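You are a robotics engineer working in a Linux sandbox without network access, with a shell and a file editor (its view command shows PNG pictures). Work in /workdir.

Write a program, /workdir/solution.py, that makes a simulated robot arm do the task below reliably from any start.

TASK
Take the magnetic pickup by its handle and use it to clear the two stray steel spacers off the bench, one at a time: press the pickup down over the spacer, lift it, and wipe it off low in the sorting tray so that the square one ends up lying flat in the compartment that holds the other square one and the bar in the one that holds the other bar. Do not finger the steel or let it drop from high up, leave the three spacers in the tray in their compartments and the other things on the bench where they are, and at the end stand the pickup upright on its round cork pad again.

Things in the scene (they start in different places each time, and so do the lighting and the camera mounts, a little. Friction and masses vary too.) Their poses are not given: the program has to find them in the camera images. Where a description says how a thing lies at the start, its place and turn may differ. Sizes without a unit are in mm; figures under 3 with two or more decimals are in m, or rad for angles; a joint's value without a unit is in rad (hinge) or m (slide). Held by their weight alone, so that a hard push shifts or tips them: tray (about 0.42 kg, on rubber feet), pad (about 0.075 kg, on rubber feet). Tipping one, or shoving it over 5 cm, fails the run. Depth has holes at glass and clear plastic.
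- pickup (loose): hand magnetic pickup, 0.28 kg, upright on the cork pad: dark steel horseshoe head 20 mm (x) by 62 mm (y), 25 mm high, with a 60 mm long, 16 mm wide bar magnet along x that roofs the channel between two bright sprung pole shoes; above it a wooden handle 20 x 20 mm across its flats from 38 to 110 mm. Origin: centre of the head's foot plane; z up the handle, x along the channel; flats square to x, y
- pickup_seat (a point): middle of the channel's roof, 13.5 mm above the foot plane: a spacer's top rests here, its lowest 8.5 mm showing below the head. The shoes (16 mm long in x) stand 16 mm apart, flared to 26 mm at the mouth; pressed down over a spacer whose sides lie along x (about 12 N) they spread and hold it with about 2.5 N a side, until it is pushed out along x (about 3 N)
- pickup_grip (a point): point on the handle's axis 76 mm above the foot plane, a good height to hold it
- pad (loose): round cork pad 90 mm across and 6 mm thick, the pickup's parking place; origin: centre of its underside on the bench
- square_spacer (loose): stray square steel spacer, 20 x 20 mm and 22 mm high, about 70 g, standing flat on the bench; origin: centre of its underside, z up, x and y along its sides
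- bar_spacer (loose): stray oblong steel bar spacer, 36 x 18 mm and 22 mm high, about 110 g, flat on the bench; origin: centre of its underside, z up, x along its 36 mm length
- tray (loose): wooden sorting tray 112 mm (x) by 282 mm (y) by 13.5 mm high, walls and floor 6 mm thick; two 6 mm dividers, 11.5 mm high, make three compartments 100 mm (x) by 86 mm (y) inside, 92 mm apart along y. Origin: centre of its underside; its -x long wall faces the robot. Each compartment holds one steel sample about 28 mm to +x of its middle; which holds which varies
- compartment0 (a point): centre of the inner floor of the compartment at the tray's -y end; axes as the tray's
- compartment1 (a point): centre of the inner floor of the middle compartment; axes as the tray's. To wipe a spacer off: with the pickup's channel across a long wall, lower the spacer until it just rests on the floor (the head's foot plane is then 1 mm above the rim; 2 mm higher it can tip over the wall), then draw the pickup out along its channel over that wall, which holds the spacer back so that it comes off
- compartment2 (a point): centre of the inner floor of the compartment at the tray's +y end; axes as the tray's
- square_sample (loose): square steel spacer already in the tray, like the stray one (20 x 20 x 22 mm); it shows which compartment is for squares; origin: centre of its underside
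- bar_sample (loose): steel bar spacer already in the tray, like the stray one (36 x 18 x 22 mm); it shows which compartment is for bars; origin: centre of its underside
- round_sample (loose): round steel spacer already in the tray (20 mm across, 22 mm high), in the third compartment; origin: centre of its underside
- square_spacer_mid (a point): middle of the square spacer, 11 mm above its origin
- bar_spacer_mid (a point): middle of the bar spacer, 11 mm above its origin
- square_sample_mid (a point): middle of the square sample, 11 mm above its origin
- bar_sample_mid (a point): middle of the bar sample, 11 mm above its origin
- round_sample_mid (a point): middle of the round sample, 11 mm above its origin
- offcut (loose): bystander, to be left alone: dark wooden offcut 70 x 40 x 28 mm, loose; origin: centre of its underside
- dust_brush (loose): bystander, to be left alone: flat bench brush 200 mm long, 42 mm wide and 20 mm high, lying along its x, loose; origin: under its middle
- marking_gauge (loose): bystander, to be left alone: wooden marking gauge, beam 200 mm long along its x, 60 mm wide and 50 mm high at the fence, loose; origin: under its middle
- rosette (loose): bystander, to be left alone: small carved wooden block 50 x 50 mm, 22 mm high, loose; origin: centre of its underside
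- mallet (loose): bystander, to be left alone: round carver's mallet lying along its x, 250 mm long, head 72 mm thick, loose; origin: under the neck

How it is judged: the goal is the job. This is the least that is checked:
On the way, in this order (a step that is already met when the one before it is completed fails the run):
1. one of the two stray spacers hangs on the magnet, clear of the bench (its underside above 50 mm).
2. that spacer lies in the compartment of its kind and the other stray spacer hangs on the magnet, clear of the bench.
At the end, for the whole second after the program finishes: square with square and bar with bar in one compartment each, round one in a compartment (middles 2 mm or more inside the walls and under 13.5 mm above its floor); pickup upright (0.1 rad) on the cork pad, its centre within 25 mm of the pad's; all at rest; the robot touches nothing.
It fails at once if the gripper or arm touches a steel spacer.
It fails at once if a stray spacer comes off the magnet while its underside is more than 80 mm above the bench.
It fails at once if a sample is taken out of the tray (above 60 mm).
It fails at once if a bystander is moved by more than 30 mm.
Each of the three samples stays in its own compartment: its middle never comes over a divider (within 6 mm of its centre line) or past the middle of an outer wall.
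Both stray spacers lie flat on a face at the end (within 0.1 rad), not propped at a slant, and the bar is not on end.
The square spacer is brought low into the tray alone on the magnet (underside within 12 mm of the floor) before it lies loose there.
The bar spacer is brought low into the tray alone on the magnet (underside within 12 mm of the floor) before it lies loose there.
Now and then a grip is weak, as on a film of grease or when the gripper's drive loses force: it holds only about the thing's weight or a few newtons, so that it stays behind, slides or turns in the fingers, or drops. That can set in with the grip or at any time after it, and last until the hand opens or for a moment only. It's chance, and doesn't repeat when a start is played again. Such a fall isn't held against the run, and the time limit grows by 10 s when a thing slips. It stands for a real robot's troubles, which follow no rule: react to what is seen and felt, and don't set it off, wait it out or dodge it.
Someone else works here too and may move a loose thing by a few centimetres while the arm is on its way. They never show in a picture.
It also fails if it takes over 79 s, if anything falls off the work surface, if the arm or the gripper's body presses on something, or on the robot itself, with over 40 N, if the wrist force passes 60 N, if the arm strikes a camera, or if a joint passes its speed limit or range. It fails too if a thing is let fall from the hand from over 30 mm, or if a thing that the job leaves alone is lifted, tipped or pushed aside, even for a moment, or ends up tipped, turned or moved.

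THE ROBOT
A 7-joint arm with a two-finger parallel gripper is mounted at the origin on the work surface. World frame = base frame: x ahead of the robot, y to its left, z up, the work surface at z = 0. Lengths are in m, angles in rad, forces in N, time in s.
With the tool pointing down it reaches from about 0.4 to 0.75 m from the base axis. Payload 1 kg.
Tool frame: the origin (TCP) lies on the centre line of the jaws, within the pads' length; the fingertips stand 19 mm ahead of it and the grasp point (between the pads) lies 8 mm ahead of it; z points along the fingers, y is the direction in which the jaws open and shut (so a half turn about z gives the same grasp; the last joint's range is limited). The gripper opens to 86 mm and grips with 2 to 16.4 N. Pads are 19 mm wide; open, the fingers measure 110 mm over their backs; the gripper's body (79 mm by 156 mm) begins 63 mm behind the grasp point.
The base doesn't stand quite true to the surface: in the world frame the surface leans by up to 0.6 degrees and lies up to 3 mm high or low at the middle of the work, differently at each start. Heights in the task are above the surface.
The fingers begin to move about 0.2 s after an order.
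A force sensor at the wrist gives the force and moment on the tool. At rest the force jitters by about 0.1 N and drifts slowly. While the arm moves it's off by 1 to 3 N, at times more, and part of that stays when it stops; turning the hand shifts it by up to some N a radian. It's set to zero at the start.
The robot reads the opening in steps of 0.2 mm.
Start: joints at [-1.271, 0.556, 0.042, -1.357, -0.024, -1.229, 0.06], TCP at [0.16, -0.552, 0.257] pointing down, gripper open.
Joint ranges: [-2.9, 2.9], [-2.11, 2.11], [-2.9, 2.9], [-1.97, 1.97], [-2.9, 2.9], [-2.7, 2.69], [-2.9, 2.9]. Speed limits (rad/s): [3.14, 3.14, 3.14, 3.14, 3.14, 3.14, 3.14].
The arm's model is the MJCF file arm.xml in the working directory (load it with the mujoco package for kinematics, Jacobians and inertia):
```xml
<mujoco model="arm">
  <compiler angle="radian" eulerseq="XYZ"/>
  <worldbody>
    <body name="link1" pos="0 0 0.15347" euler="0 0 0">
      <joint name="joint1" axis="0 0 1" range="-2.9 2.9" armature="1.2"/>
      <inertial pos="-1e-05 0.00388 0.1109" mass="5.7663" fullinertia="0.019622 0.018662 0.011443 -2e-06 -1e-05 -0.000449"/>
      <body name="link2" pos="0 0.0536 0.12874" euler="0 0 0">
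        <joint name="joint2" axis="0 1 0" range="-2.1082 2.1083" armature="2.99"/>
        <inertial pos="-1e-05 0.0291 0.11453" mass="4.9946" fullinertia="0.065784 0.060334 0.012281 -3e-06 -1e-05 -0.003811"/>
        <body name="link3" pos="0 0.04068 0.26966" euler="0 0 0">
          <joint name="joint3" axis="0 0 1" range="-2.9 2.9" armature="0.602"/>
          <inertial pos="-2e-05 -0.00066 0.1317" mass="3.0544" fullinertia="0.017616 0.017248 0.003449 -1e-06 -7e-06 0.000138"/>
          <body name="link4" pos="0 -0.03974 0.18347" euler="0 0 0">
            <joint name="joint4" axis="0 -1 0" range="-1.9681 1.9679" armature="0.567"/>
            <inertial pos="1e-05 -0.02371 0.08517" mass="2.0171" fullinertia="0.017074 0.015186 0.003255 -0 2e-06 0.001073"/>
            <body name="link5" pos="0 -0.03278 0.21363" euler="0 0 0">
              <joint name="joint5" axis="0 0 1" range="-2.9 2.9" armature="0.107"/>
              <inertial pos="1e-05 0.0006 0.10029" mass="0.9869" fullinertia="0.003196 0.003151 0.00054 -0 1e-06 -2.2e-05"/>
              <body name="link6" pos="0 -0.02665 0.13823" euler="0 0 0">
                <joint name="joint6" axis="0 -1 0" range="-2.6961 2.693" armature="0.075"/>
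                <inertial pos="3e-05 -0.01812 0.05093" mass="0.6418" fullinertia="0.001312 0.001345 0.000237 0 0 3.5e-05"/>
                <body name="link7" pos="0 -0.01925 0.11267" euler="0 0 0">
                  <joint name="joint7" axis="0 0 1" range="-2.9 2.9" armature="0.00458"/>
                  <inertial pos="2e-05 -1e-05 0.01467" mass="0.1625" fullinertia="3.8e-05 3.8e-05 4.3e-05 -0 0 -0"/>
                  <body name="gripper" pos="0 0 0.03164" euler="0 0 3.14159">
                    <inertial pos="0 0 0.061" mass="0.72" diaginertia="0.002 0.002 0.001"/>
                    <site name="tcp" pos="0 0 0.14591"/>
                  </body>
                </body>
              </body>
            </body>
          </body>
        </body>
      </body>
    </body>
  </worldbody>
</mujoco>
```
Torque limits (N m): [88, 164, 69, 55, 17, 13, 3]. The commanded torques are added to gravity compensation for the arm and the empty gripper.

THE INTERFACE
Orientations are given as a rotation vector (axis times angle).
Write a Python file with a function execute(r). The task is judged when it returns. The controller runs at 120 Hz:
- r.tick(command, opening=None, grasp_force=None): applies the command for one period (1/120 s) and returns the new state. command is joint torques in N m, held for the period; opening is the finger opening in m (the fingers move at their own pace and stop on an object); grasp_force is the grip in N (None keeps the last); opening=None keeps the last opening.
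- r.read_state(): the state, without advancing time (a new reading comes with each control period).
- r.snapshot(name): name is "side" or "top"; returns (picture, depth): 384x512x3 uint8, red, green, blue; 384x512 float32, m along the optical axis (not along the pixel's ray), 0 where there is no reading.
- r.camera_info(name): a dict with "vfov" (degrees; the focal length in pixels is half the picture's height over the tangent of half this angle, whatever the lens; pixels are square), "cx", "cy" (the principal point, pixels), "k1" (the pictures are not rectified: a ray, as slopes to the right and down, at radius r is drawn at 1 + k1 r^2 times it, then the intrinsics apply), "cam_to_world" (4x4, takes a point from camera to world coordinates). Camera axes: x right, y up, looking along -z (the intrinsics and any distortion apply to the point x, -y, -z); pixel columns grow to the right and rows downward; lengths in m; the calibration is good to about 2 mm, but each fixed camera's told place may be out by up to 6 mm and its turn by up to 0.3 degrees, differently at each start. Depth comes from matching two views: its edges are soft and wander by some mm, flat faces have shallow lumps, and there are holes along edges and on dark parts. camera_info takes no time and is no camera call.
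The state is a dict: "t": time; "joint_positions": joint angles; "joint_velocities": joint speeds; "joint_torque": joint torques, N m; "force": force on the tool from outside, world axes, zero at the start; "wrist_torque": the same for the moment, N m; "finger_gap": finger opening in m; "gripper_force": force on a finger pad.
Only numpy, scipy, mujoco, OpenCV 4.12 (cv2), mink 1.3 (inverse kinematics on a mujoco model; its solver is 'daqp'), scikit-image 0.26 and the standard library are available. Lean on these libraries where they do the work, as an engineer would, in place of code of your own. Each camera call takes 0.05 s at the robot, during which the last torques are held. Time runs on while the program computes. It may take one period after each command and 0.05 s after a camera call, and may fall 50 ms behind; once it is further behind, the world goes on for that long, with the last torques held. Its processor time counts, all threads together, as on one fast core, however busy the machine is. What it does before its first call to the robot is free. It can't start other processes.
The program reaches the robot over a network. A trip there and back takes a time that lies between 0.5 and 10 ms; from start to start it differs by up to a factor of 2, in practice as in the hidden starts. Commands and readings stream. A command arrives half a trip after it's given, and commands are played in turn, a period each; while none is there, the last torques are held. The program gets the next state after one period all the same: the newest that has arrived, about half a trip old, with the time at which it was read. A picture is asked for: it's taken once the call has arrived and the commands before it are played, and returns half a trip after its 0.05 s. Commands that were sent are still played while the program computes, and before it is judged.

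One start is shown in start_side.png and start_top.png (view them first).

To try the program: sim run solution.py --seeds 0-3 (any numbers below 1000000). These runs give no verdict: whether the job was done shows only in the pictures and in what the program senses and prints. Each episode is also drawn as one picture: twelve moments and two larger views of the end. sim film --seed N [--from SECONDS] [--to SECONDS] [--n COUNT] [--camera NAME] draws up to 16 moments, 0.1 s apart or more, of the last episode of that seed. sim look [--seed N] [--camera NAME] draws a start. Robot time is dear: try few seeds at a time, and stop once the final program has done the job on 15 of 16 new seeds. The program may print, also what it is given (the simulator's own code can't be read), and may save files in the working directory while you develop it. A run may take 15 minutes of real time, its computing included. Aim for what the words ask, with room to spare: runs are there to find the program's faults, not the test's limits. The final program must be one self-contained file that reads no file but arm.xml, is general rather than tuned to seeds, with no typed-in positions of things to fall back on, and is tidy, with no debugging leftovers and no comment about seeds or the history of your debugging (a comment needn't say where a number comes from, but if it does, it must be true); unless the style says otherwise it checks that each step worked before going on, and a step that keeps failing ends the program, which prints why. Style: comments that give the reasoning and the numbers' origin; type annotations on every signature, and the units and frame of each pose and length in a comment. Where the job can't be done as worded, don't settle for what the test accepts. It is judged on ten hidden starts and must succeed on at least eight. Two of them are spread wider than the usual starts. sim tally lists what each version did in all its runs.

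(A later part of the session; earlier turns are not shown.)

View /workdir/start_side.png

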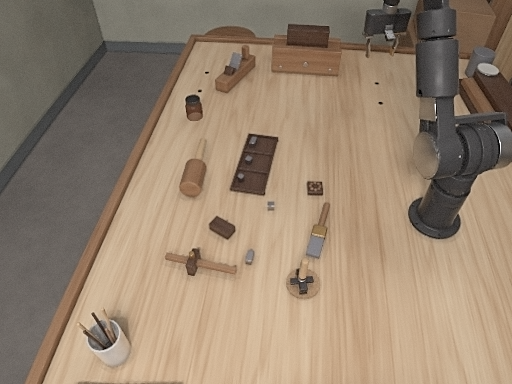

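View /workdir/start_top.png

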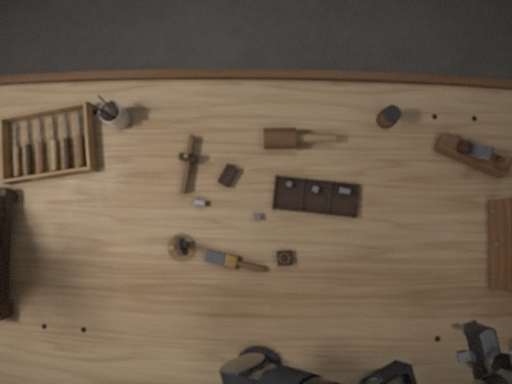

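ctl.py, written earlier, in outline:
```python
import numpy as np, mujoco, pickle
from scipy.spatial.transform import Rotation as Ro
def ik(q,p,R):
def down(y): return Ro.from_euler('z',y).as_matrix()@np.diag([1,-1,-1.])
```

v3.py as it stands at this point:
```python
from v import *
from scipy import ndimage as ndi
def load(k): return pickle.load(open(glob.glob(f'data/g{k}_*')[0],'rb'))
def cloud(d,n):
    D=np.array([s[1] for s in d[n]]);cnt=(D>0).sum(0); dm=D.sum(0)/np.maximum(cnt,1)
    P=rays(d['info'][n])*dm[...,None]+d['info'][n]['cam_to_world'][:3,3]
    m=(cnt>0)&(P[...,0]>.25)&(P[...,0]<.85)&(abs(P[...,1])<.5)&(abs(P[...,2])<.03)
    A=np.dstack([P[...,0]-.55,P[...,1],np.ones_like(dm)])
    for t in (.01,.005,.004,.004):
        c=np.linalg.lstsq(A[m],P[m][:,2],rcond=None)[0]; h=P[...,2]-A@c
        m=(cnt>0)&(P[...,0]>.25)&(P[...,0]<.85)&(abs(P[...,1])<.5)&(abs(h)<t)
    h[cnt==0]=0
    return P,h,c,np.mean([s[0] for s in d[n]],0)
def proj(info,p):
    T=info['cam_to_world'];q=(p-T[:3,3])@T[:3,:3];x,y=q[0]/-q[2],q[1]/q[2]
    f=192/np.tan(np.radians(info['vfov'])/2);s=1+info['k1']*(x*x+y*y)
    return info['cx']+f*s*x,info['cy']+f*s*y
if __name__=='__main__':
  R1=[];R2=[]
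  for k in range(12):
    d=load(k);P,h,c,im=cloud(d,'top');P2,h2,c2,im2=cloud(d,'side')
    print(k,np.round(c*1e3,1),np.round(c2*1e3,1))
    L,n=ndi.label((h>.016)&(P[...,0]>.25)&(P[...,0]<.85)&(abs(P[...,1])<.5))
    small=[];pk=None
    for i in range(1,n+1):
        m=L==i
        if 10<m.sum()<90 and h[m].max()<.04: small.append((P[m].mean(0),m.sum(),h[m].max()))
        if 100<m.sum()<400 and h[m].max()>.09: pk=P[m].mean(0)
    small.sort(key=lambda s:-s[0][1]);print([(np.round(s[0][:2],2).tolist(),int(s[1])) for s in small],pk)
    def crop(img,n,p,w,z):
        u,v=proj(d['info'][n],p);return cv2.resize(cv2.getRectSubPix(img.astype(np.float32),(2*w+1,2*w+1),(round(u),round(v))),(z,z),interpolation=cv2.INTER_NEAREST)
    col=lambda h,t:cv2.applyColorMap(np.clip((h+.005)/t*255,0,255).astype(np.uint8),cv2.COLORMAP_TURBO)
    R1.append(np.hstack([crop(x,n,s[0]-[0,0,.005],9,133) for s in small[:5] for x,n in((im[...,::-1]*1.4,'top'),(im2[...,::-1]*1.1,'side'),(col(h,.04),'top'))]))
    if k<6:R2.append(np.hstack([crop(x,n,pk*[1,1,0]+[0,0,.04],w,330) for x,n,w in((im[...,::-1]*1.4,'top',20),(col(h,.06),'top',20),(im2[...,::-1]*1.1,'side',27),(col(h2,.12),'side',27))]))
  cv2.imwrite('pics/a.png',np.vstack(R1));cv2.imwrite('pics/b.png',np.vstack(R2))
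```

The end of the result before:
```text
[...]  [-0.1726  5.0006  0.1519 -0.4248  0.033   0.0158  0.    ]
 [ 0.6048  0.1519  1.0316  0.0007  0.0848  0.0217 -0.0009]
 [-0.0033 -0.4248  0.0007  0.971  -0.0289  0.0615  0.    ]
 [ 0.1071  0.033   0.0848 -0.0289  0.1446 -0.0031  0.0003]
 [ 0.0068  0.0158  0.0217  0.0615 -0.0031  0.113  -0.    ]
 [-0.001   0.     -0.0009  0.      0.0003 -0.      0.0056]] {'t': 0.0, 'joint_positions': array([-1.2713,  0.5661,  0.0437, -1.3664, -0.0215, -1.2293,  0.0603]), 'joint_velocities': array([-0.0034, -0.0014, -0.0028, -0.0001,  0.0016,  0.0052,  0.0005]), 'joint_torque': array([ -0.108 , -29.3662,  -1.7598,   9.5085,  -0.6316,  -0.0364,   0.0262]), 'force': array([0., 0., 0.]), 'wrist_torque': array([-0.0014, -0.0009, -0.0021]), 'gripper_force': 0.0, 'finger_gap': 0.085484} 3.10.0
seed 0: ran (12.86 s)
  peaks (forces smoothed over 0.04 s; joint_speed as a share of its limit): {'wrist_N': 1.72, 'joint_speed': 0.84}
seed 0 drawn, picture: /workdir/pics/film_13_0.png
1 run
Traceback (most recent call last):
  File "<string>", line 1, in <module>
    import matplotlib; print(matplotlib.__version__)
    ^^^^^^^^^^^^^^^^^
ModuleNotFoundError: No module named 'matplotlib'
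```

```bash
cd /workdir; cat > pl.py <<'E'
import numpy as np,cv2
def plot(t,series,fn,W=1800,H=150):
    rows=[]
    for name,Y in series:
        Y=np.array(Y,float).reshape(len(t),-1);im=np.full((H,W,3),255,np.uint8);lo,hi=np.nanmin(Y),np.nanmax(Y)+1e-9
        X=(t-t[0])/(t[-1]-t[0])*(W-1);f=lambda y:(H-5)-(y-lo)/(hi-lo)*(H-10)
        for s in range(int(np.ceil(t[0])),int(t[-1])+1):
            x=int((s-t[0])/(t[-1]-t[0])*(W-1));cv2.line(im,(x,0),(x,H),(225,225,225));cv2.putText(im,str(s),(x,H-3),0,.35,(90,90,90))
        if lo<0<hi:cv2.line(im,(0,int(f(0))),(W,int(f(0))),(190,190,190))
        for j in range(Y.shape[1]):cv2.polylines(im,[np.c_[X,f(Y[:,j])].astype(np.int32)],False,[(0,0,220),(0,150,0),(220,0,0),(0,0,0),(200,0,200),(0,170,200),(150,150,0)][j%7])
        cv2.putText(im,f'{name} [{lo:.4g},{hi:.4g}]',(5,14),0,.5,(0,0,0));im[-1]=0;rows.append(im)
    cv2.imwrite(fn,np.vstack(rows))
E
cat > t1.py <<'E'
from pl import *;import pickle
from ctl import m,D,mujoco
L,pics,info=pickle.load(open('ctl.pkl','rb'));t=L[:,0];qd,vd,q,v,tau,ff,jt=[L[:,1+7*i:8+7*i] for i in range(7)]
def fk(q): D.qpos[:]=q;mujoco.mj_kinematics(m,D);return D.site_xpos[0].copy()
e=np.array([fk(a)-fk(b) for a,b in zip(q,qd)])*1e3
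plot(t,[('e',e),('F',L[:,50:53]),('M',L[:,53:56])]+[(f'v{j}',np.c_[vd[:,j],v[:,j]]) for j in (0,1,5)]+[(f'tau{j}',(tau-ff)[:,j]) for j in range(7)],'pics/p.png',H=120)
for j in range(7):
    k=abs(vd[:,j])>.02
    if k.sum()>10:print(j,np.linalg.lstsq(np.c_[np.sign(vd[k,j]),vd[k,j],np.ones(k.sum()),ff[k,j]],(tau-ff)[k,j],rcond=None)[0])
from v3 import proj
out=[]
for s,(a,b) in pics:
    p=fk(s['joint_positions']);row=[]
    for n,x in(('side',a),('top',b)):
        u,w=proj(info[n],p);row.append(cv2.resize(cv2.getRectSubPix(x[0][...,::-1].copy(),(101,101),(round(u),round(w))),None,fx=6,fy=6,interpolation=0));cv2.circle(row[-1],(int((u-round(u)+50.5)*6),int((w-round(w)+50.5)*6)),3,(0,0,255))
    out.append(np.vstack(row))
cv2.imwrite('pics/a.png',np.hstack(out))
E
python t1.py
```

View /workdir/pics/p.png

View /workdir/pics/a.png

```text
0 [ 3.6339565   2.37437973 -0.01358626  0.00609078]
1 [ 6.67482982 58.71460388 -0.93449937 -1.07935442]
3 [3.16677849 0.85557283 0.02156417 0.05623914]
5 [0.59546668 1.06980548 0.02003953 0.1030691 ]
6 [ 0.14620699  0.2211754   0.04333419 -0.77075761]
```

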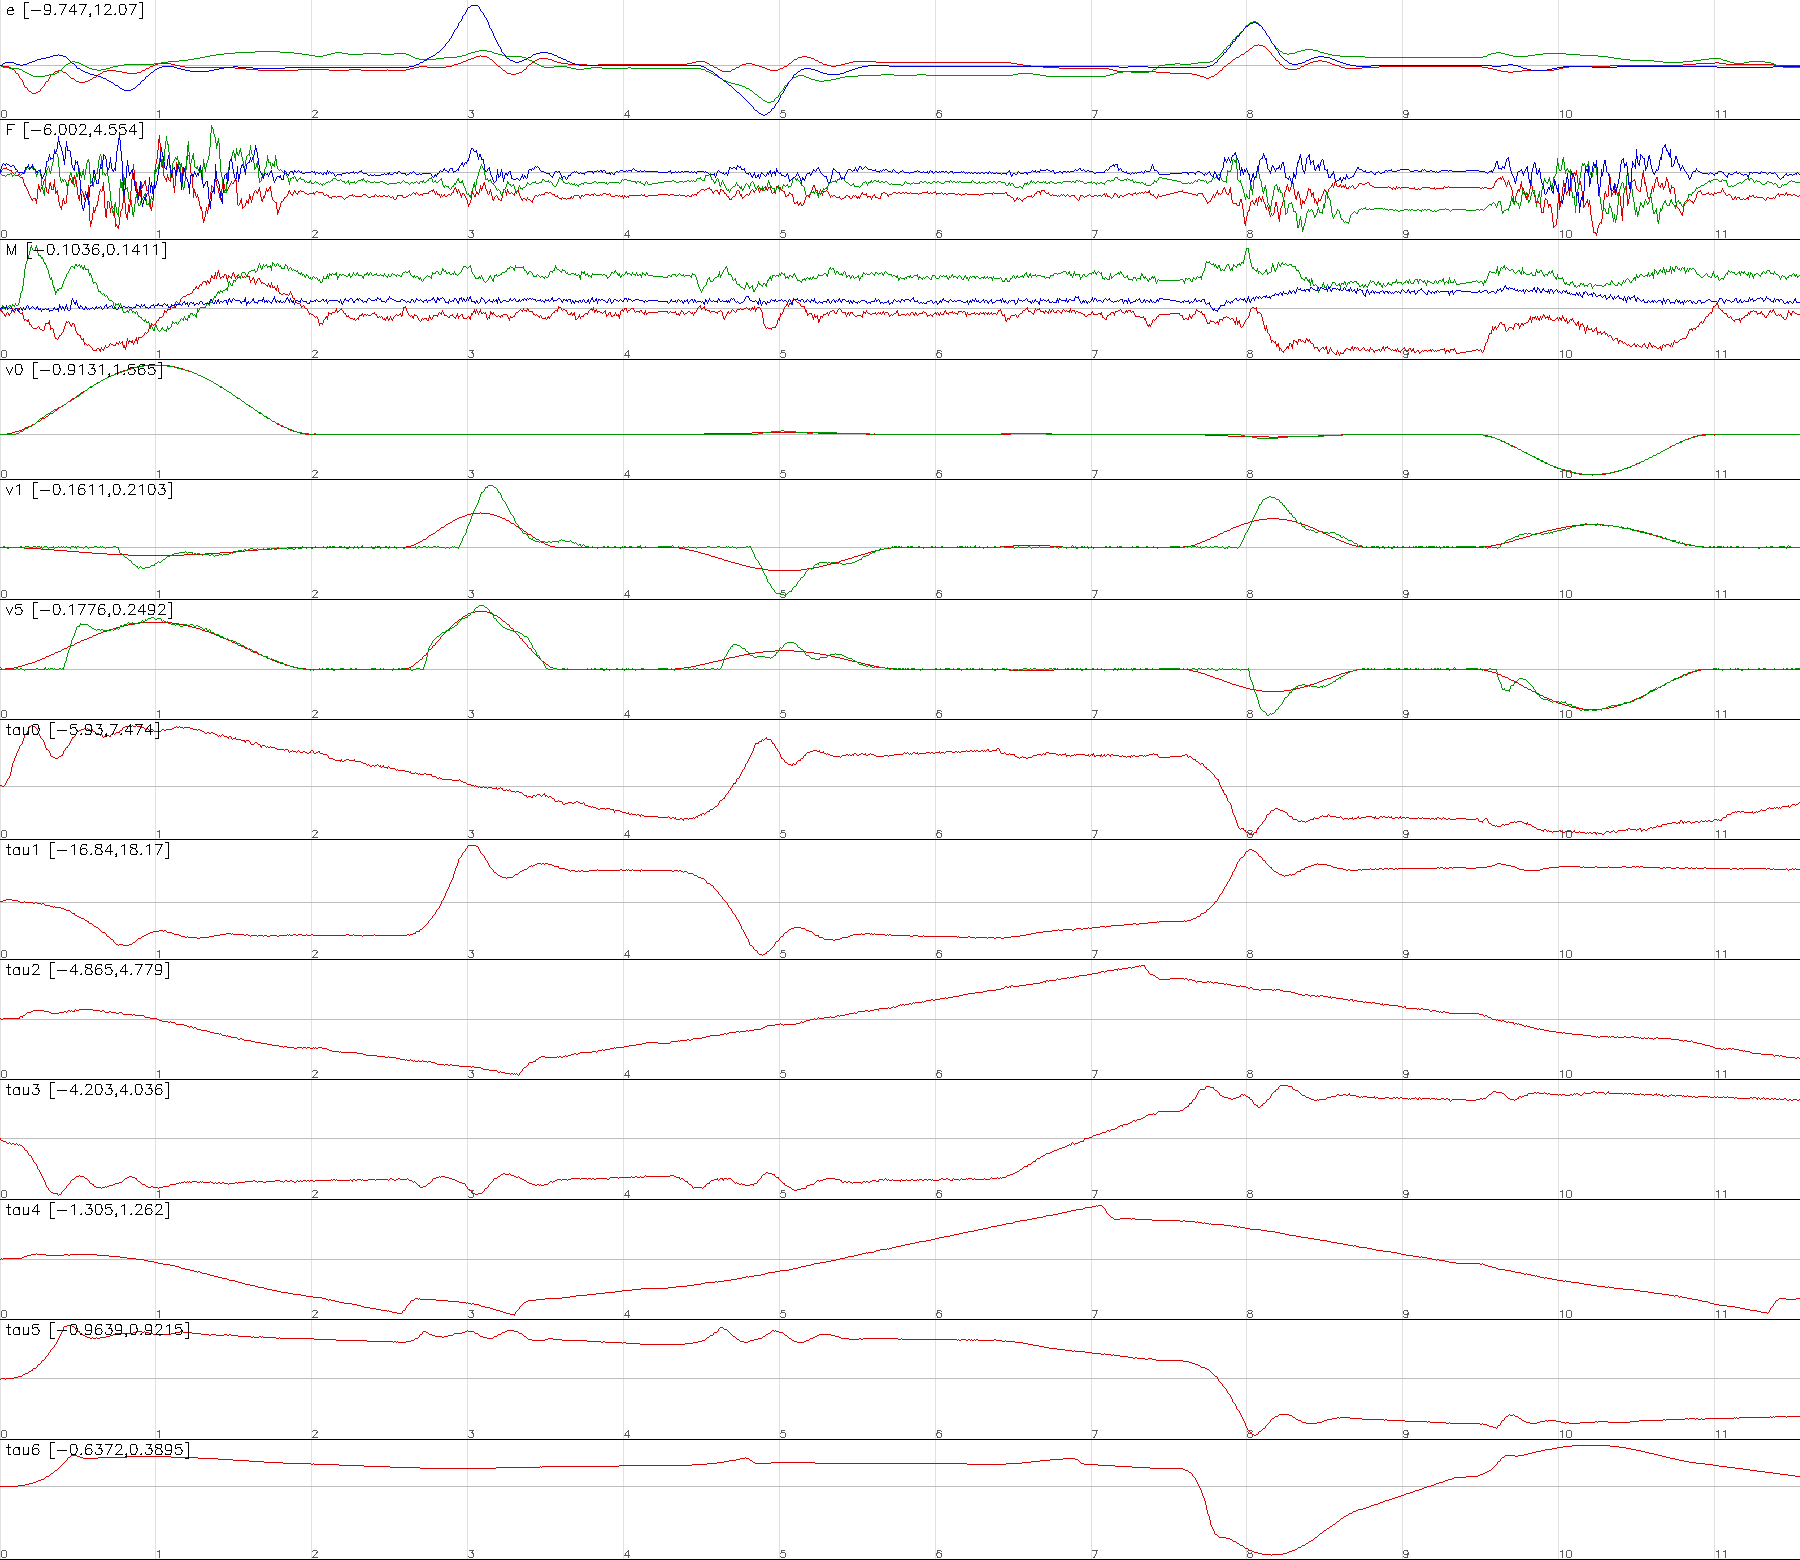

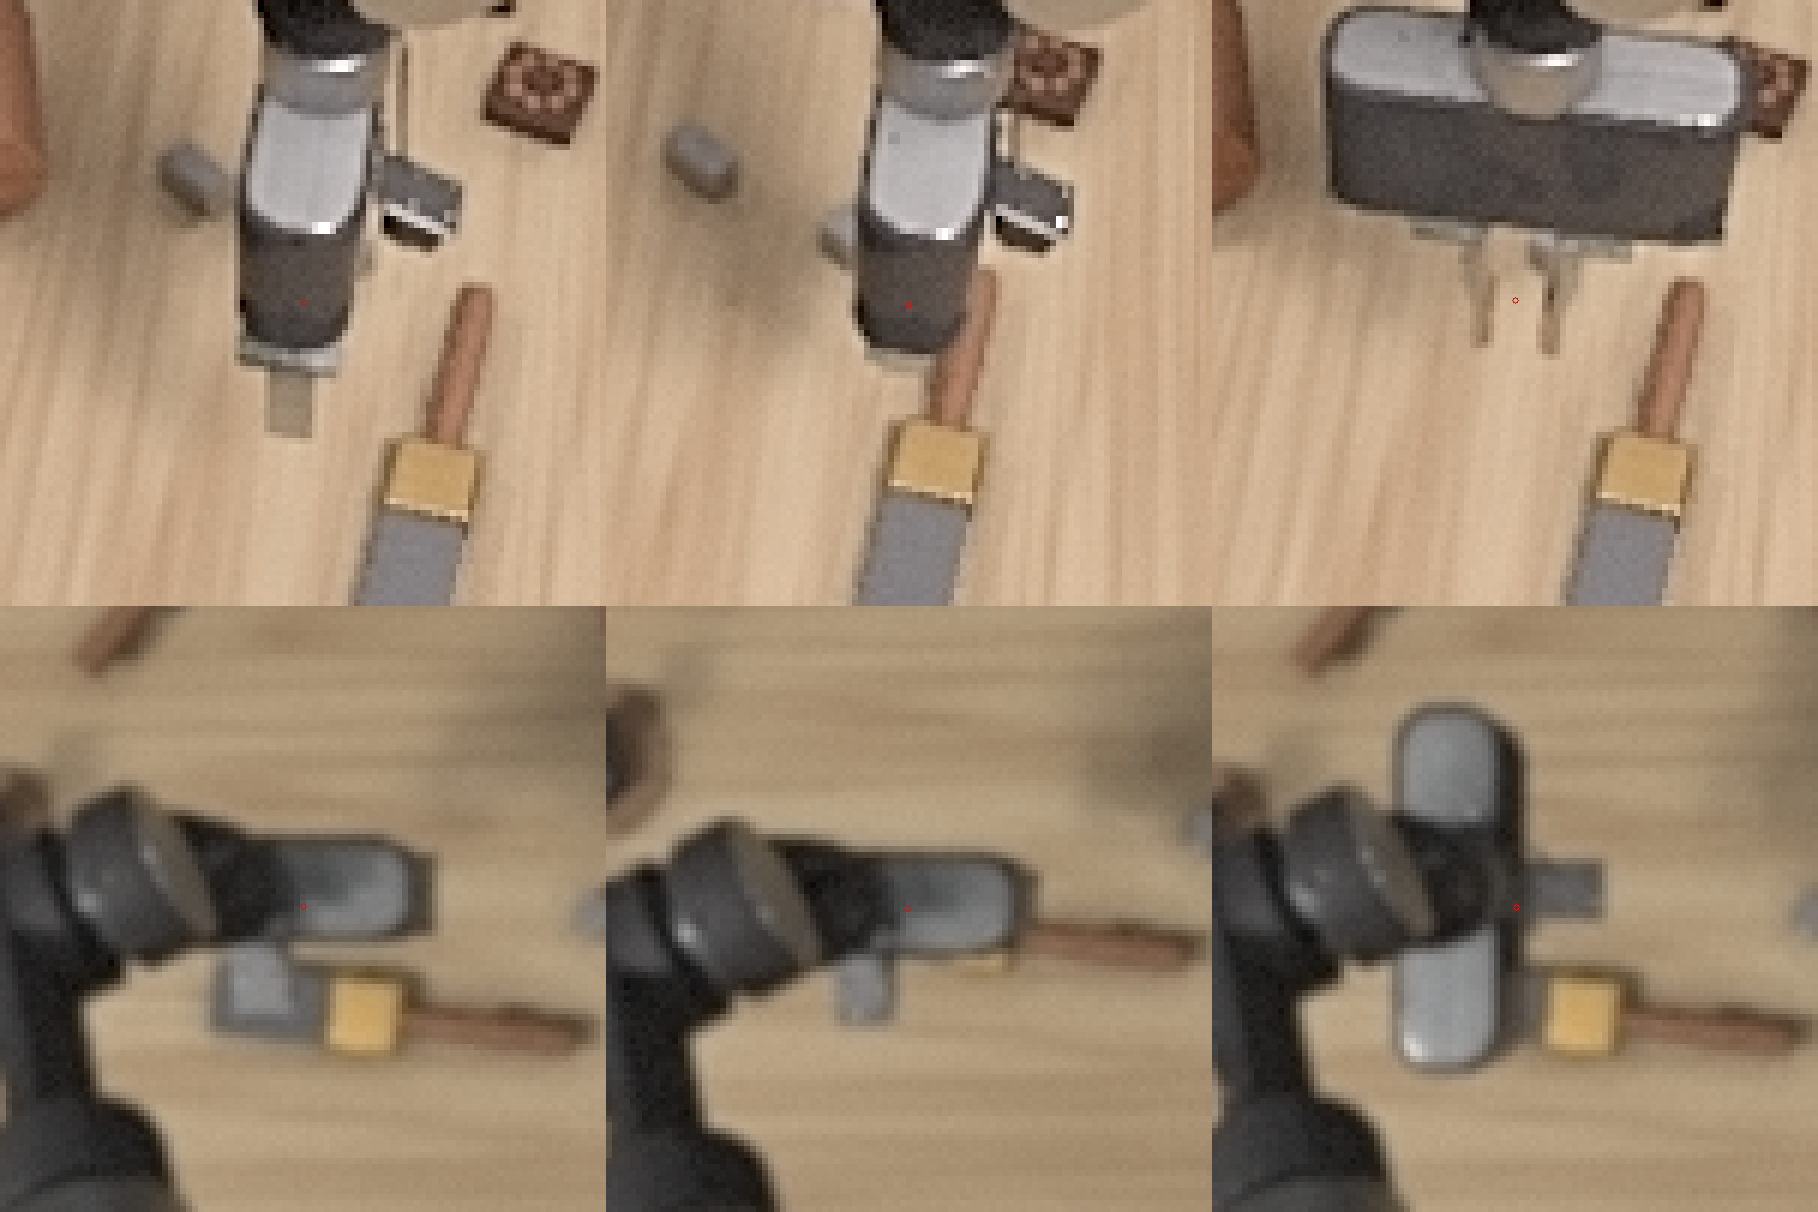

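```bash
cd /workdir; cat > t2.py <<'E'
from pl import *;import pickle,mujoco
from scipy.ndimage import gaussian_filter1d as G
np.set_printoptions(precision=4,suppress=True,linewidth=170)
m=mujoco.MjModel.from_xml_path('arm.xml');D=mujoco.MjData(m)
L,pics,info=pickle.load(open('ctl.pkl','rb'));t=L[:,0];qd,vd,q,v,tau,ff,jt=[L[:,1+7*i:8+7*i] for i in range(7)]
def g(q): D.qpos[:]=q;mujoco.mj_forward(m,D);return D.qfrc_bias.copy()
gr=np.array([g(x) for x in q]);a=G(np.gradient(v,axis=0)*120,1.5,axis=0)
fr=np.roll(tau,2,0)+gr-jt-m.dof_armature*a
print(np.unique(np.round(np.diff(t),4),return_counts=True))
plot(t,[(f'fr{j}',np.c_[fr[:,j],(jt-gr)[:,j],v[:,j]/abs(v[:,j]).max()*abs(fr[:,j]).max()]) for j in range(7)]+[('vdiff',(G(np.gradient(q,axis=0)*120,1,axis=0)-G(v,1,axis=0))[:,[0,1,3]].clip(-.03,.03))],'pics/p.png',H=190)
k=(t>3.9)&(t<4.3);print(q[k].std(0)*1e3,v[k].std(0),jt[k].std(0));print(gr[k].mean(0))
k=(t>2.6)&(t<3.1);print(np.c_[t,(q[:,1]-q[k][0,1])*1e3,v[:,1],tau[:,1],(jt-gr)[:,1]][k][::2])
E
python t2.py
```

View /workdir/pics/p.png

```text
(array([0.0083, 0.0084, 0.125 ]), array([893, 447,   3]))
[0.0578 0.0158 0.0322 0.0204 0.0159 0.0165 0.0023] [0.0017 0.0018 0.0015 0.0014 0.0018 0.0018 0.0018] [0.3106 0.0981 0.1752 0.0587 0.0327 0.022  0.0197]
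[  0.     -29.2993  -1.8794   7.9182  -0.5373   0.0008  -0.    ]
[[  2.6083   0.       0.0007 -10.2202 -10.4224]
 [  2.625    0.0073  -0.0001  -9.7996 -10.2766]
 [  2.6417   0.0137  -0.0006  -9.3425  -9.8533]
 [  2.6583   0.015   -0.0017  -8.7903  -9.3763]
 [  2.675    0.0021  -0.0029  -8.1525  -8.867 ]
 [  2.6917  -0.0127   0.0022  -7.7755  -8.2057]
 [  2.7083  -0.0282  -0.0009  -6.8776  -7.8144]
 [  2.725   -0.059    0.0015  -6.17    -6.8982]
 [  2.7417  -0.1059  -0.0024  -5.0148  -6.2295]
 [  2.7583  -0.1588  -0.0011  -4.027   -5.0506]
 [  2.775   -0.1773   0.0006  -2.9944  -4.0887]
 [  2.7917  -0.1509   0.0025  -1.9009  -3.0257]
 [  2.8083  -0.0949   0.0014  -0.5678  -1.9673]
 [  2.825   -0.0149   0.0002   0.8575  -0.6117]
 [  2.8417   0.0426   0.0007   2.3237   0.8337]
 [  2.8583   0.068   -0.0029   4.1531   2.2591]
 [  2.875    0.0523  -0.0021   5.8919   4.0986]
 [  2.8917   0.0228   0.0006   7.6611   5.82  ]
 [  2.9083  -0.0245   0.0005   9.7059   7.5948]
 [  2.925   -0.0632  -0.      11.8813   9.6956]
 [  2.9417  -0.0895  -0.0038  14.3267  11.8531]
 [  2.9583  -0.0715   0.0167  15.5294  13.8452]
 [  2.975    0.0807   0.0348  16.837   15.0602]
 [  2.9917   0.5025   0.0536  17.9413  16.3134]
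 [  3.0083   1.3205   0.0747  18.6279  17.3644]
 [  3.025    2.6274   0.0999  18.6855  17.9596]
 [  3.0417   4.4422   0.1237  18.3638  18.0633]
 [  3.0583   6.7458   0.1415  17.9065  17.7595]
 [  3.075    9.4827   0.1657  16.6669  17.3141]
 [  3.0917  12.5819   0.1837  15.3595  16.1978]]
```

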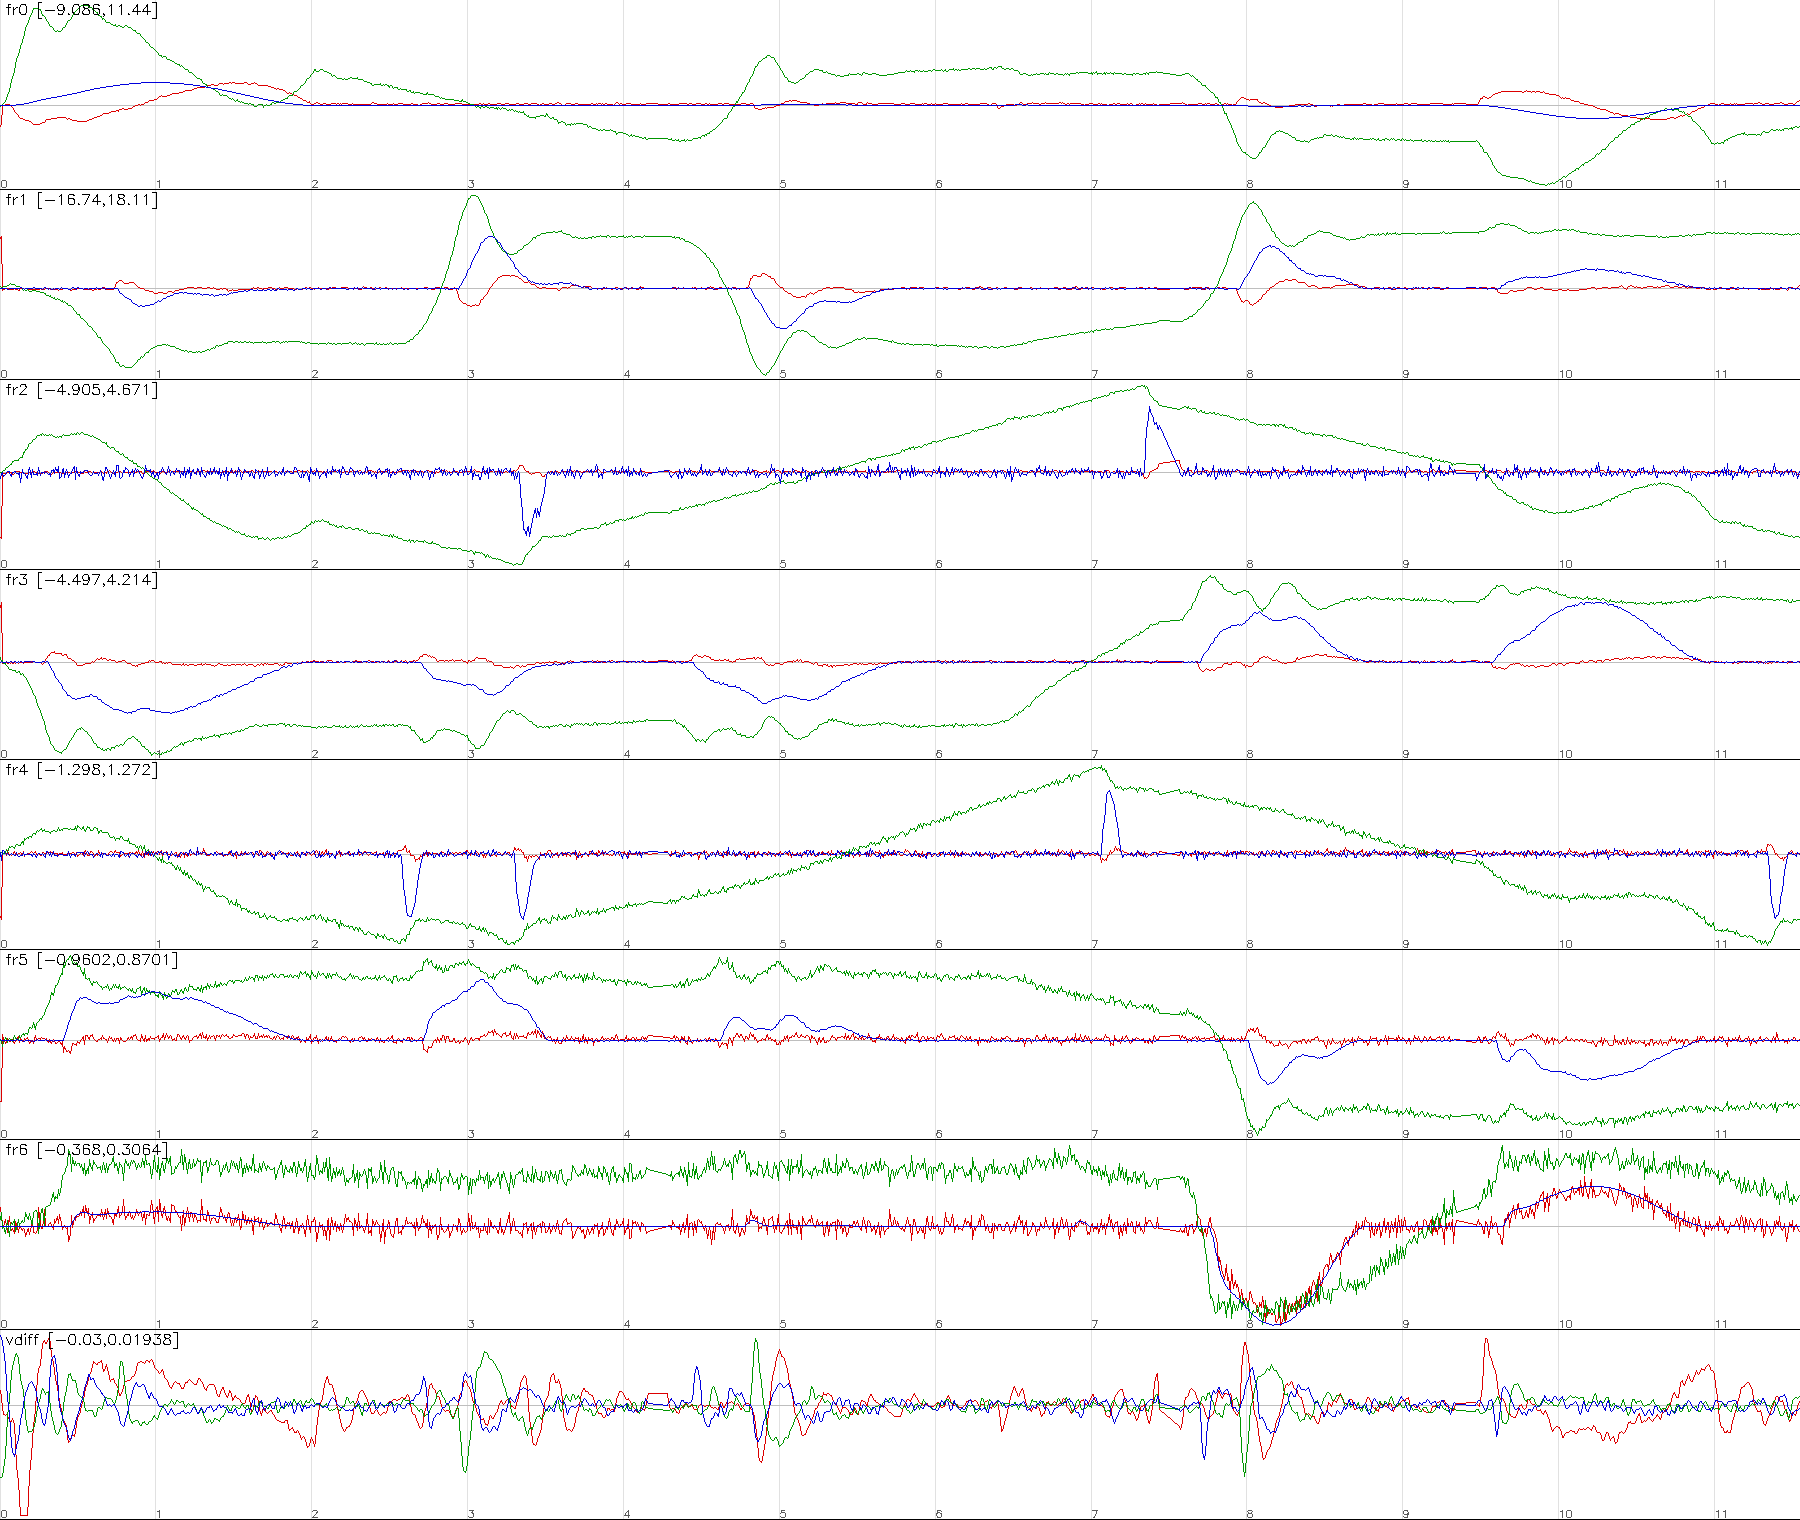

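```bash
cd /workdir; cat > fake.py <<'E'
import numpy as np,mujoco,collections
class Fake:
    def __init__(s,q,delay=2,fs=1.,seed=0,vs=.01):
        s.m=mujoco.MjModel.from_xml_path('arm.xml');s.d=mujoco.MjData(s.m);s.Jm=s.m.dof_armature.copy();s.m.dof_armature[:]=[0,0,0,0,.001,.001,.001];s.m.opt.gravity[:]=0
        s.K=np.array([3000,3000,1100,1030,260,260,60.]);s.Dj=np.array([6,6,2,2,.3,.3,.03])
        s.Fc=np.array([3.5,10,3.7,3,.95,.65,.2])*fs;s.B=np.array([2.3,5,1,1,.5,.5,.07])
        s.q=np.array(q,float);s.v=np.zeros(7);s.th=s.q.copy();s.w=np.zeros(7);s.t=0;s.buf=collections.deque([np.zeros(7)]*delay);s.rng=np.random.default_rng(seed);s.wf=np.zeros(7);s.vs=vs;s.F=np.zeros(3)
    def read_state(s): return dict(t=s.t,joint_positions=s.q+s.rng.normal(0,1e-5,7),joint_velocities=s.wf+s.rng.normal(0,.0017,7),force=np.zeros(3),wrist_torque=np.zeros(3),finger_gap=.08,gripper_force=0.)
    def tick(s,tau,opening=None,grasp_force=None):
        s.buf.append(np.array(tau));tau=s.buf.popleft();s.d.qpos[:]=s.q;s.d.qvel[:]=s.v;mujoco.mj_forward(s.m,s.d)
        Mi=np.zeros((7,7));mujoco.mj_solveM(s.m,s.d,Mi,np.eye(7));h=1/120/8
        J=np.zeros((3,7));mujoco.mj_jacSite(s.m,s.d,J,None,0);ex=J.T@s.F
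        for _ in range(8):
            sp=s.K*(s.th-s.q)+s.Dj*(s.w-s.v)
            s.v+=h*Mi@(sp-s.d.qfrc_bias+ex);w=s.w+h*(tau-sp-s.B*s.w)/s.Jm
            f=s.Fc*(1+.3*np.exp(-(s.w/s.vs)**2))*h/s.Jm;s.w=np.sign(w)*np.maximum(abs(w)-f,0)
            s.q+=h*s.v;s.th+=h*s.w;s.wf+=(s.w-s.wf)*h/.004
        s.t+=1/120;return s.read_state()
E
cat > tune.py <<'E'
import numpy as np,sys
from fake import *;from pl import plot
from ctl import m,D,ik,down,W,y0
from multiprocessing import Pool
from scipy.optimize import differential_evolution
q=W[0][0];P=[[.5,.2,.2],[.5,.2,.15],[.503,.198,.15],[.503,.198,.135],[.503,.198,.2],[.55,-.2,.2],[.55,-.2,.15],[.52,-.205,.15]];TT=[.8,.4,1,.7,1.4,.8,1.3]
Q=[];q=ik(q,np.array(P[0]),down(y0+1.27));X=[]
for a,b,T in zip(P,P[1:],TT):
    n=int(T*120)
    for i in range(n+40):
        u=min(1,i/n);p=np.array(a)+(np.array(b)-a)*(10*u**3-15*u**4+6*u**5)
        for _ in range(3):
            D.qpos[:]=q;mujoco.mj_forward(m,D);J=np.zeros((6,7));mujoco.mj_jacSite(m,D,J[:3],J[3:],0);J[:,2]=0
            from scipy.spatial.transform import Rotation as Ro
            q=q+np.linalg.pinv(J)@np.r_[p-D.site_xpos[0],Ro.from_matrix(down(y0+1.27)@D.site_xmat[0].reshape(3,3).T).as_rotvec()]
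        Q.append(q);X.append(np.r_[p,.15 if T==1.4 and i<n else 1])
Q=np.array(Q);X=np.array(X);V=np.gradient(Q,axis=0)*120;A=np.gradient(V,axis=0)*120;FF=[]
for a,b,c in zip(Q,V,A):D.qpos[:]=a;D.qvel[:]=b;D.qacc[:]=c;mujoco.mj_inverse(m,D);FF.append(D.qfrc_inverse.copy())
KP=np.array([720,1200,360,360,72,48,5.]);KD=np.array([38,75,18,17,3,2,.12]);FC=np.array([3.5,10,3.7,3,.95,.65,.2])
def run(x,delay,fs,vs):
    kp,kd,ki,lam,v0,boost,fc,lead=x;r=Fake(Q[0],delay,fs,vs=vs);s=r.read_state();I=np.zeros(7);E=[]
    for i in range(len(Q)):
        j=min(len(Q)-1,i+int(lead));e=Q[i]-s['joint_positions'];v=s['joint_velocities']
        want=np.clip((V[j]+lam*e)/v0,-1,1);stuck=np.exp(-(v/.01)**2)
        I=np.clip(I+ki*KP*e/120,-.5*FC,.5*FC)
        s=r.tick(FF[j]+kp*KP*e+kd*KD*(V[i]-v)+I+FC*(fc+boost*stuck)*want)
        D.qpos[:]=r.q;mujoco.mj_kinematics(m,D);E.append(D.site_xpos[0]-X[i,:3])
    return np.array(E)*1e3
C=[(1,1,.01),(2,.8,.03),(2,1.2,.01),(3,1,.02)]
def cost(x): return np.mean([np.sqrt(np.mean((run(x,*c)*X[:,3:])**2)*3) for c in C])
if __name__=='__main__':
    res=differential_evolution(cost,[(.5,2.5),(.6,1.6),(0,8),(1,25),(.002,.04),(0,.5),(.5,1.1),(0,5)],popsize=4,maxiter=14,workers=4,updating='deferred',polish=False,seed=0)
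    print(res.x.round(3),res.fun);print(res.population[np.argsort(res.population_energies)[:6]].round(3))
    plot(np.arange(len(Q))/120,[(str(c),run(res.x,*c)) for c in C]+[('old',run([1,1,3,1,1,0,0,0],2,1,.01))],'pics/p.png')
E
OMP_NUM_THREADS=1 timeout 1500 python tune.py
```

View /workdir/pics/p.png

```text
[ 2.345  0.925  6.185 17.524  0.02   0.379  0.697  2.796] nan
[[1.1450e+00 1.4030e+00 3.3980e+00 1.9368e+01 3.0000e-03 2.7100e-01
  7.7900e-01 4.6230e+00]
 [1.0040e+00 1.4230e+00 4.1700e+00 2.3069e+01 3.0000e-03 4.9100e-01
  6.7900e-01 2.0250e+00]
 [1.1240e+00 1.2130e+00 3.5320e+00 1.8069e+01 9.0000e-03 3.9200e-01
  6.2900e-01 4.5970e+00]
 [1.1420e+00 1.1590e+00 5.9750e+00 7.7790e+00 1.0000e-02 3.4100e-01
  7.6600e-01 4.0930e+00]
 [6.9500e-01 1.3380e+00 2.7420e+00 7.8750e+00 1.2000e-02 1.2500e-01
  9.1300e-01 4.3580e+00]
 [1.0280e+00 1.1440e+00 5.9090e+00 9.3930e+00 1.7000e-02 3.6100e-01
  7.3400e-01 4.2740e+00]]
/workdir/fake.py:16: RuntimeWarning: overflow encountered in square
  f=s.Fc*(1+.3*np.exp(-(s.w/s.vs)**2))*h/s.Jm;s.w=np.sign(w)*np.maximum(abs(w)-f,0)
/workdir/tune.py:24: RuntimeWarning: overflow encountered in square
  want=np.clip((V[j]+lam*e)/v0,-1,1);stuck=np.exp(-(v/.01)**2)
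/workdir/fake.py:16: RuntimeWarning: overflow encountered in square
  f=s.Fc*(1+.3*np.exp(-(s.w/s.vs)**2))*h/s.Jm;s.w=np.sign(w)*np.maximum(abs(w)-f,0)
/workdir/tune.py:24: RuntimeWarning: overflow encountered in square
  want=np.clip((V[j]+lam*e)/v0,-1,1);stuck=np.exp(-(v/.01)**2)
/workdir/fake.py:16: RuntimeWarning: overflow encountered in square
  f=s.Fc*(1+.3*np.exp(-(s.w/s.vs)**2))*h/s.Jm;s.w=np.sign(w)*np.maximum(abs(w)-f,0)
/workdir/tune.py:24: RuntimeWarning: overflow encountered in square
  want=np.clip((V[j]+lam*e)/v0,-1,1);stuck=np.exp(-(v/.01)**2)
/workdir/fake.py:16: RuntimeWarning: overflow encountered in square
  f=s.Fc*(1+.3*np.exp(-(s.w/s.vs)**2))*h/s.Jm;s.w=np.sign(w)*np.maximum(abs(w)-f,0)
/workdir/tune.py:24: RuntimeWarning: overflow encountered in square
  want=np.clip((V[j]+lam*e)/v0,-1,1);stuck=np.exp(-(v/.01)**2)
/workdir/fake.py:15: RuntimeWarning: invalid value encountered in matmul
  s.v+=h*Mi@(sp-s.d.qfrc_bias+ex);w=s.w+h*(tau-sp-s.B*s.w)/s.Jm
/workdir/fake.py:15: RuntimeWarning: invalid value encountered in subtract
  s.v+=h*Mi@(sp-s.d.qfrc_bias+ex);w=s.w+h*(tau-sp-s.B*s.w)/s.Jm
/workdir/fake.py:15: RuntimeWarning: invalid value encountered in matmul
  s.v+=h*Mi@(sp-s.d.qfrc_bias+ex);w=s.w+h*(tau-sp-s.B*s.w)/s.Jm
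/workdir/fake.py:16: RuntimeWarning: overflow encountered in square
  f=s.Fc*(1+.3*np.exp(-(s.w/s.vs)**2))*h/s.Jm;s.w=np.sign(w)*np.maximum(abs(w)-f,0)
/workdir/tune.py:24: RuntimeWarning: overflow encountered in square
  want=np.clip((V[j]+lam*e)/v0,-1,1);stuck=np.exp(-(v/.01)**2)
/workdir/pl.py:10: RuntimeWarning: invalid value encountered in cast
  for j in range(Y.shape[1]):cv2.polylines(im,[np.c_[X,f(Y[:,j])].astype(np.int32)],False,[(0,0,220),(0,150,0),(220,0,0),(0,0,0),(200,0,200),(0,170,200),(150,150,0)][j%7])
```

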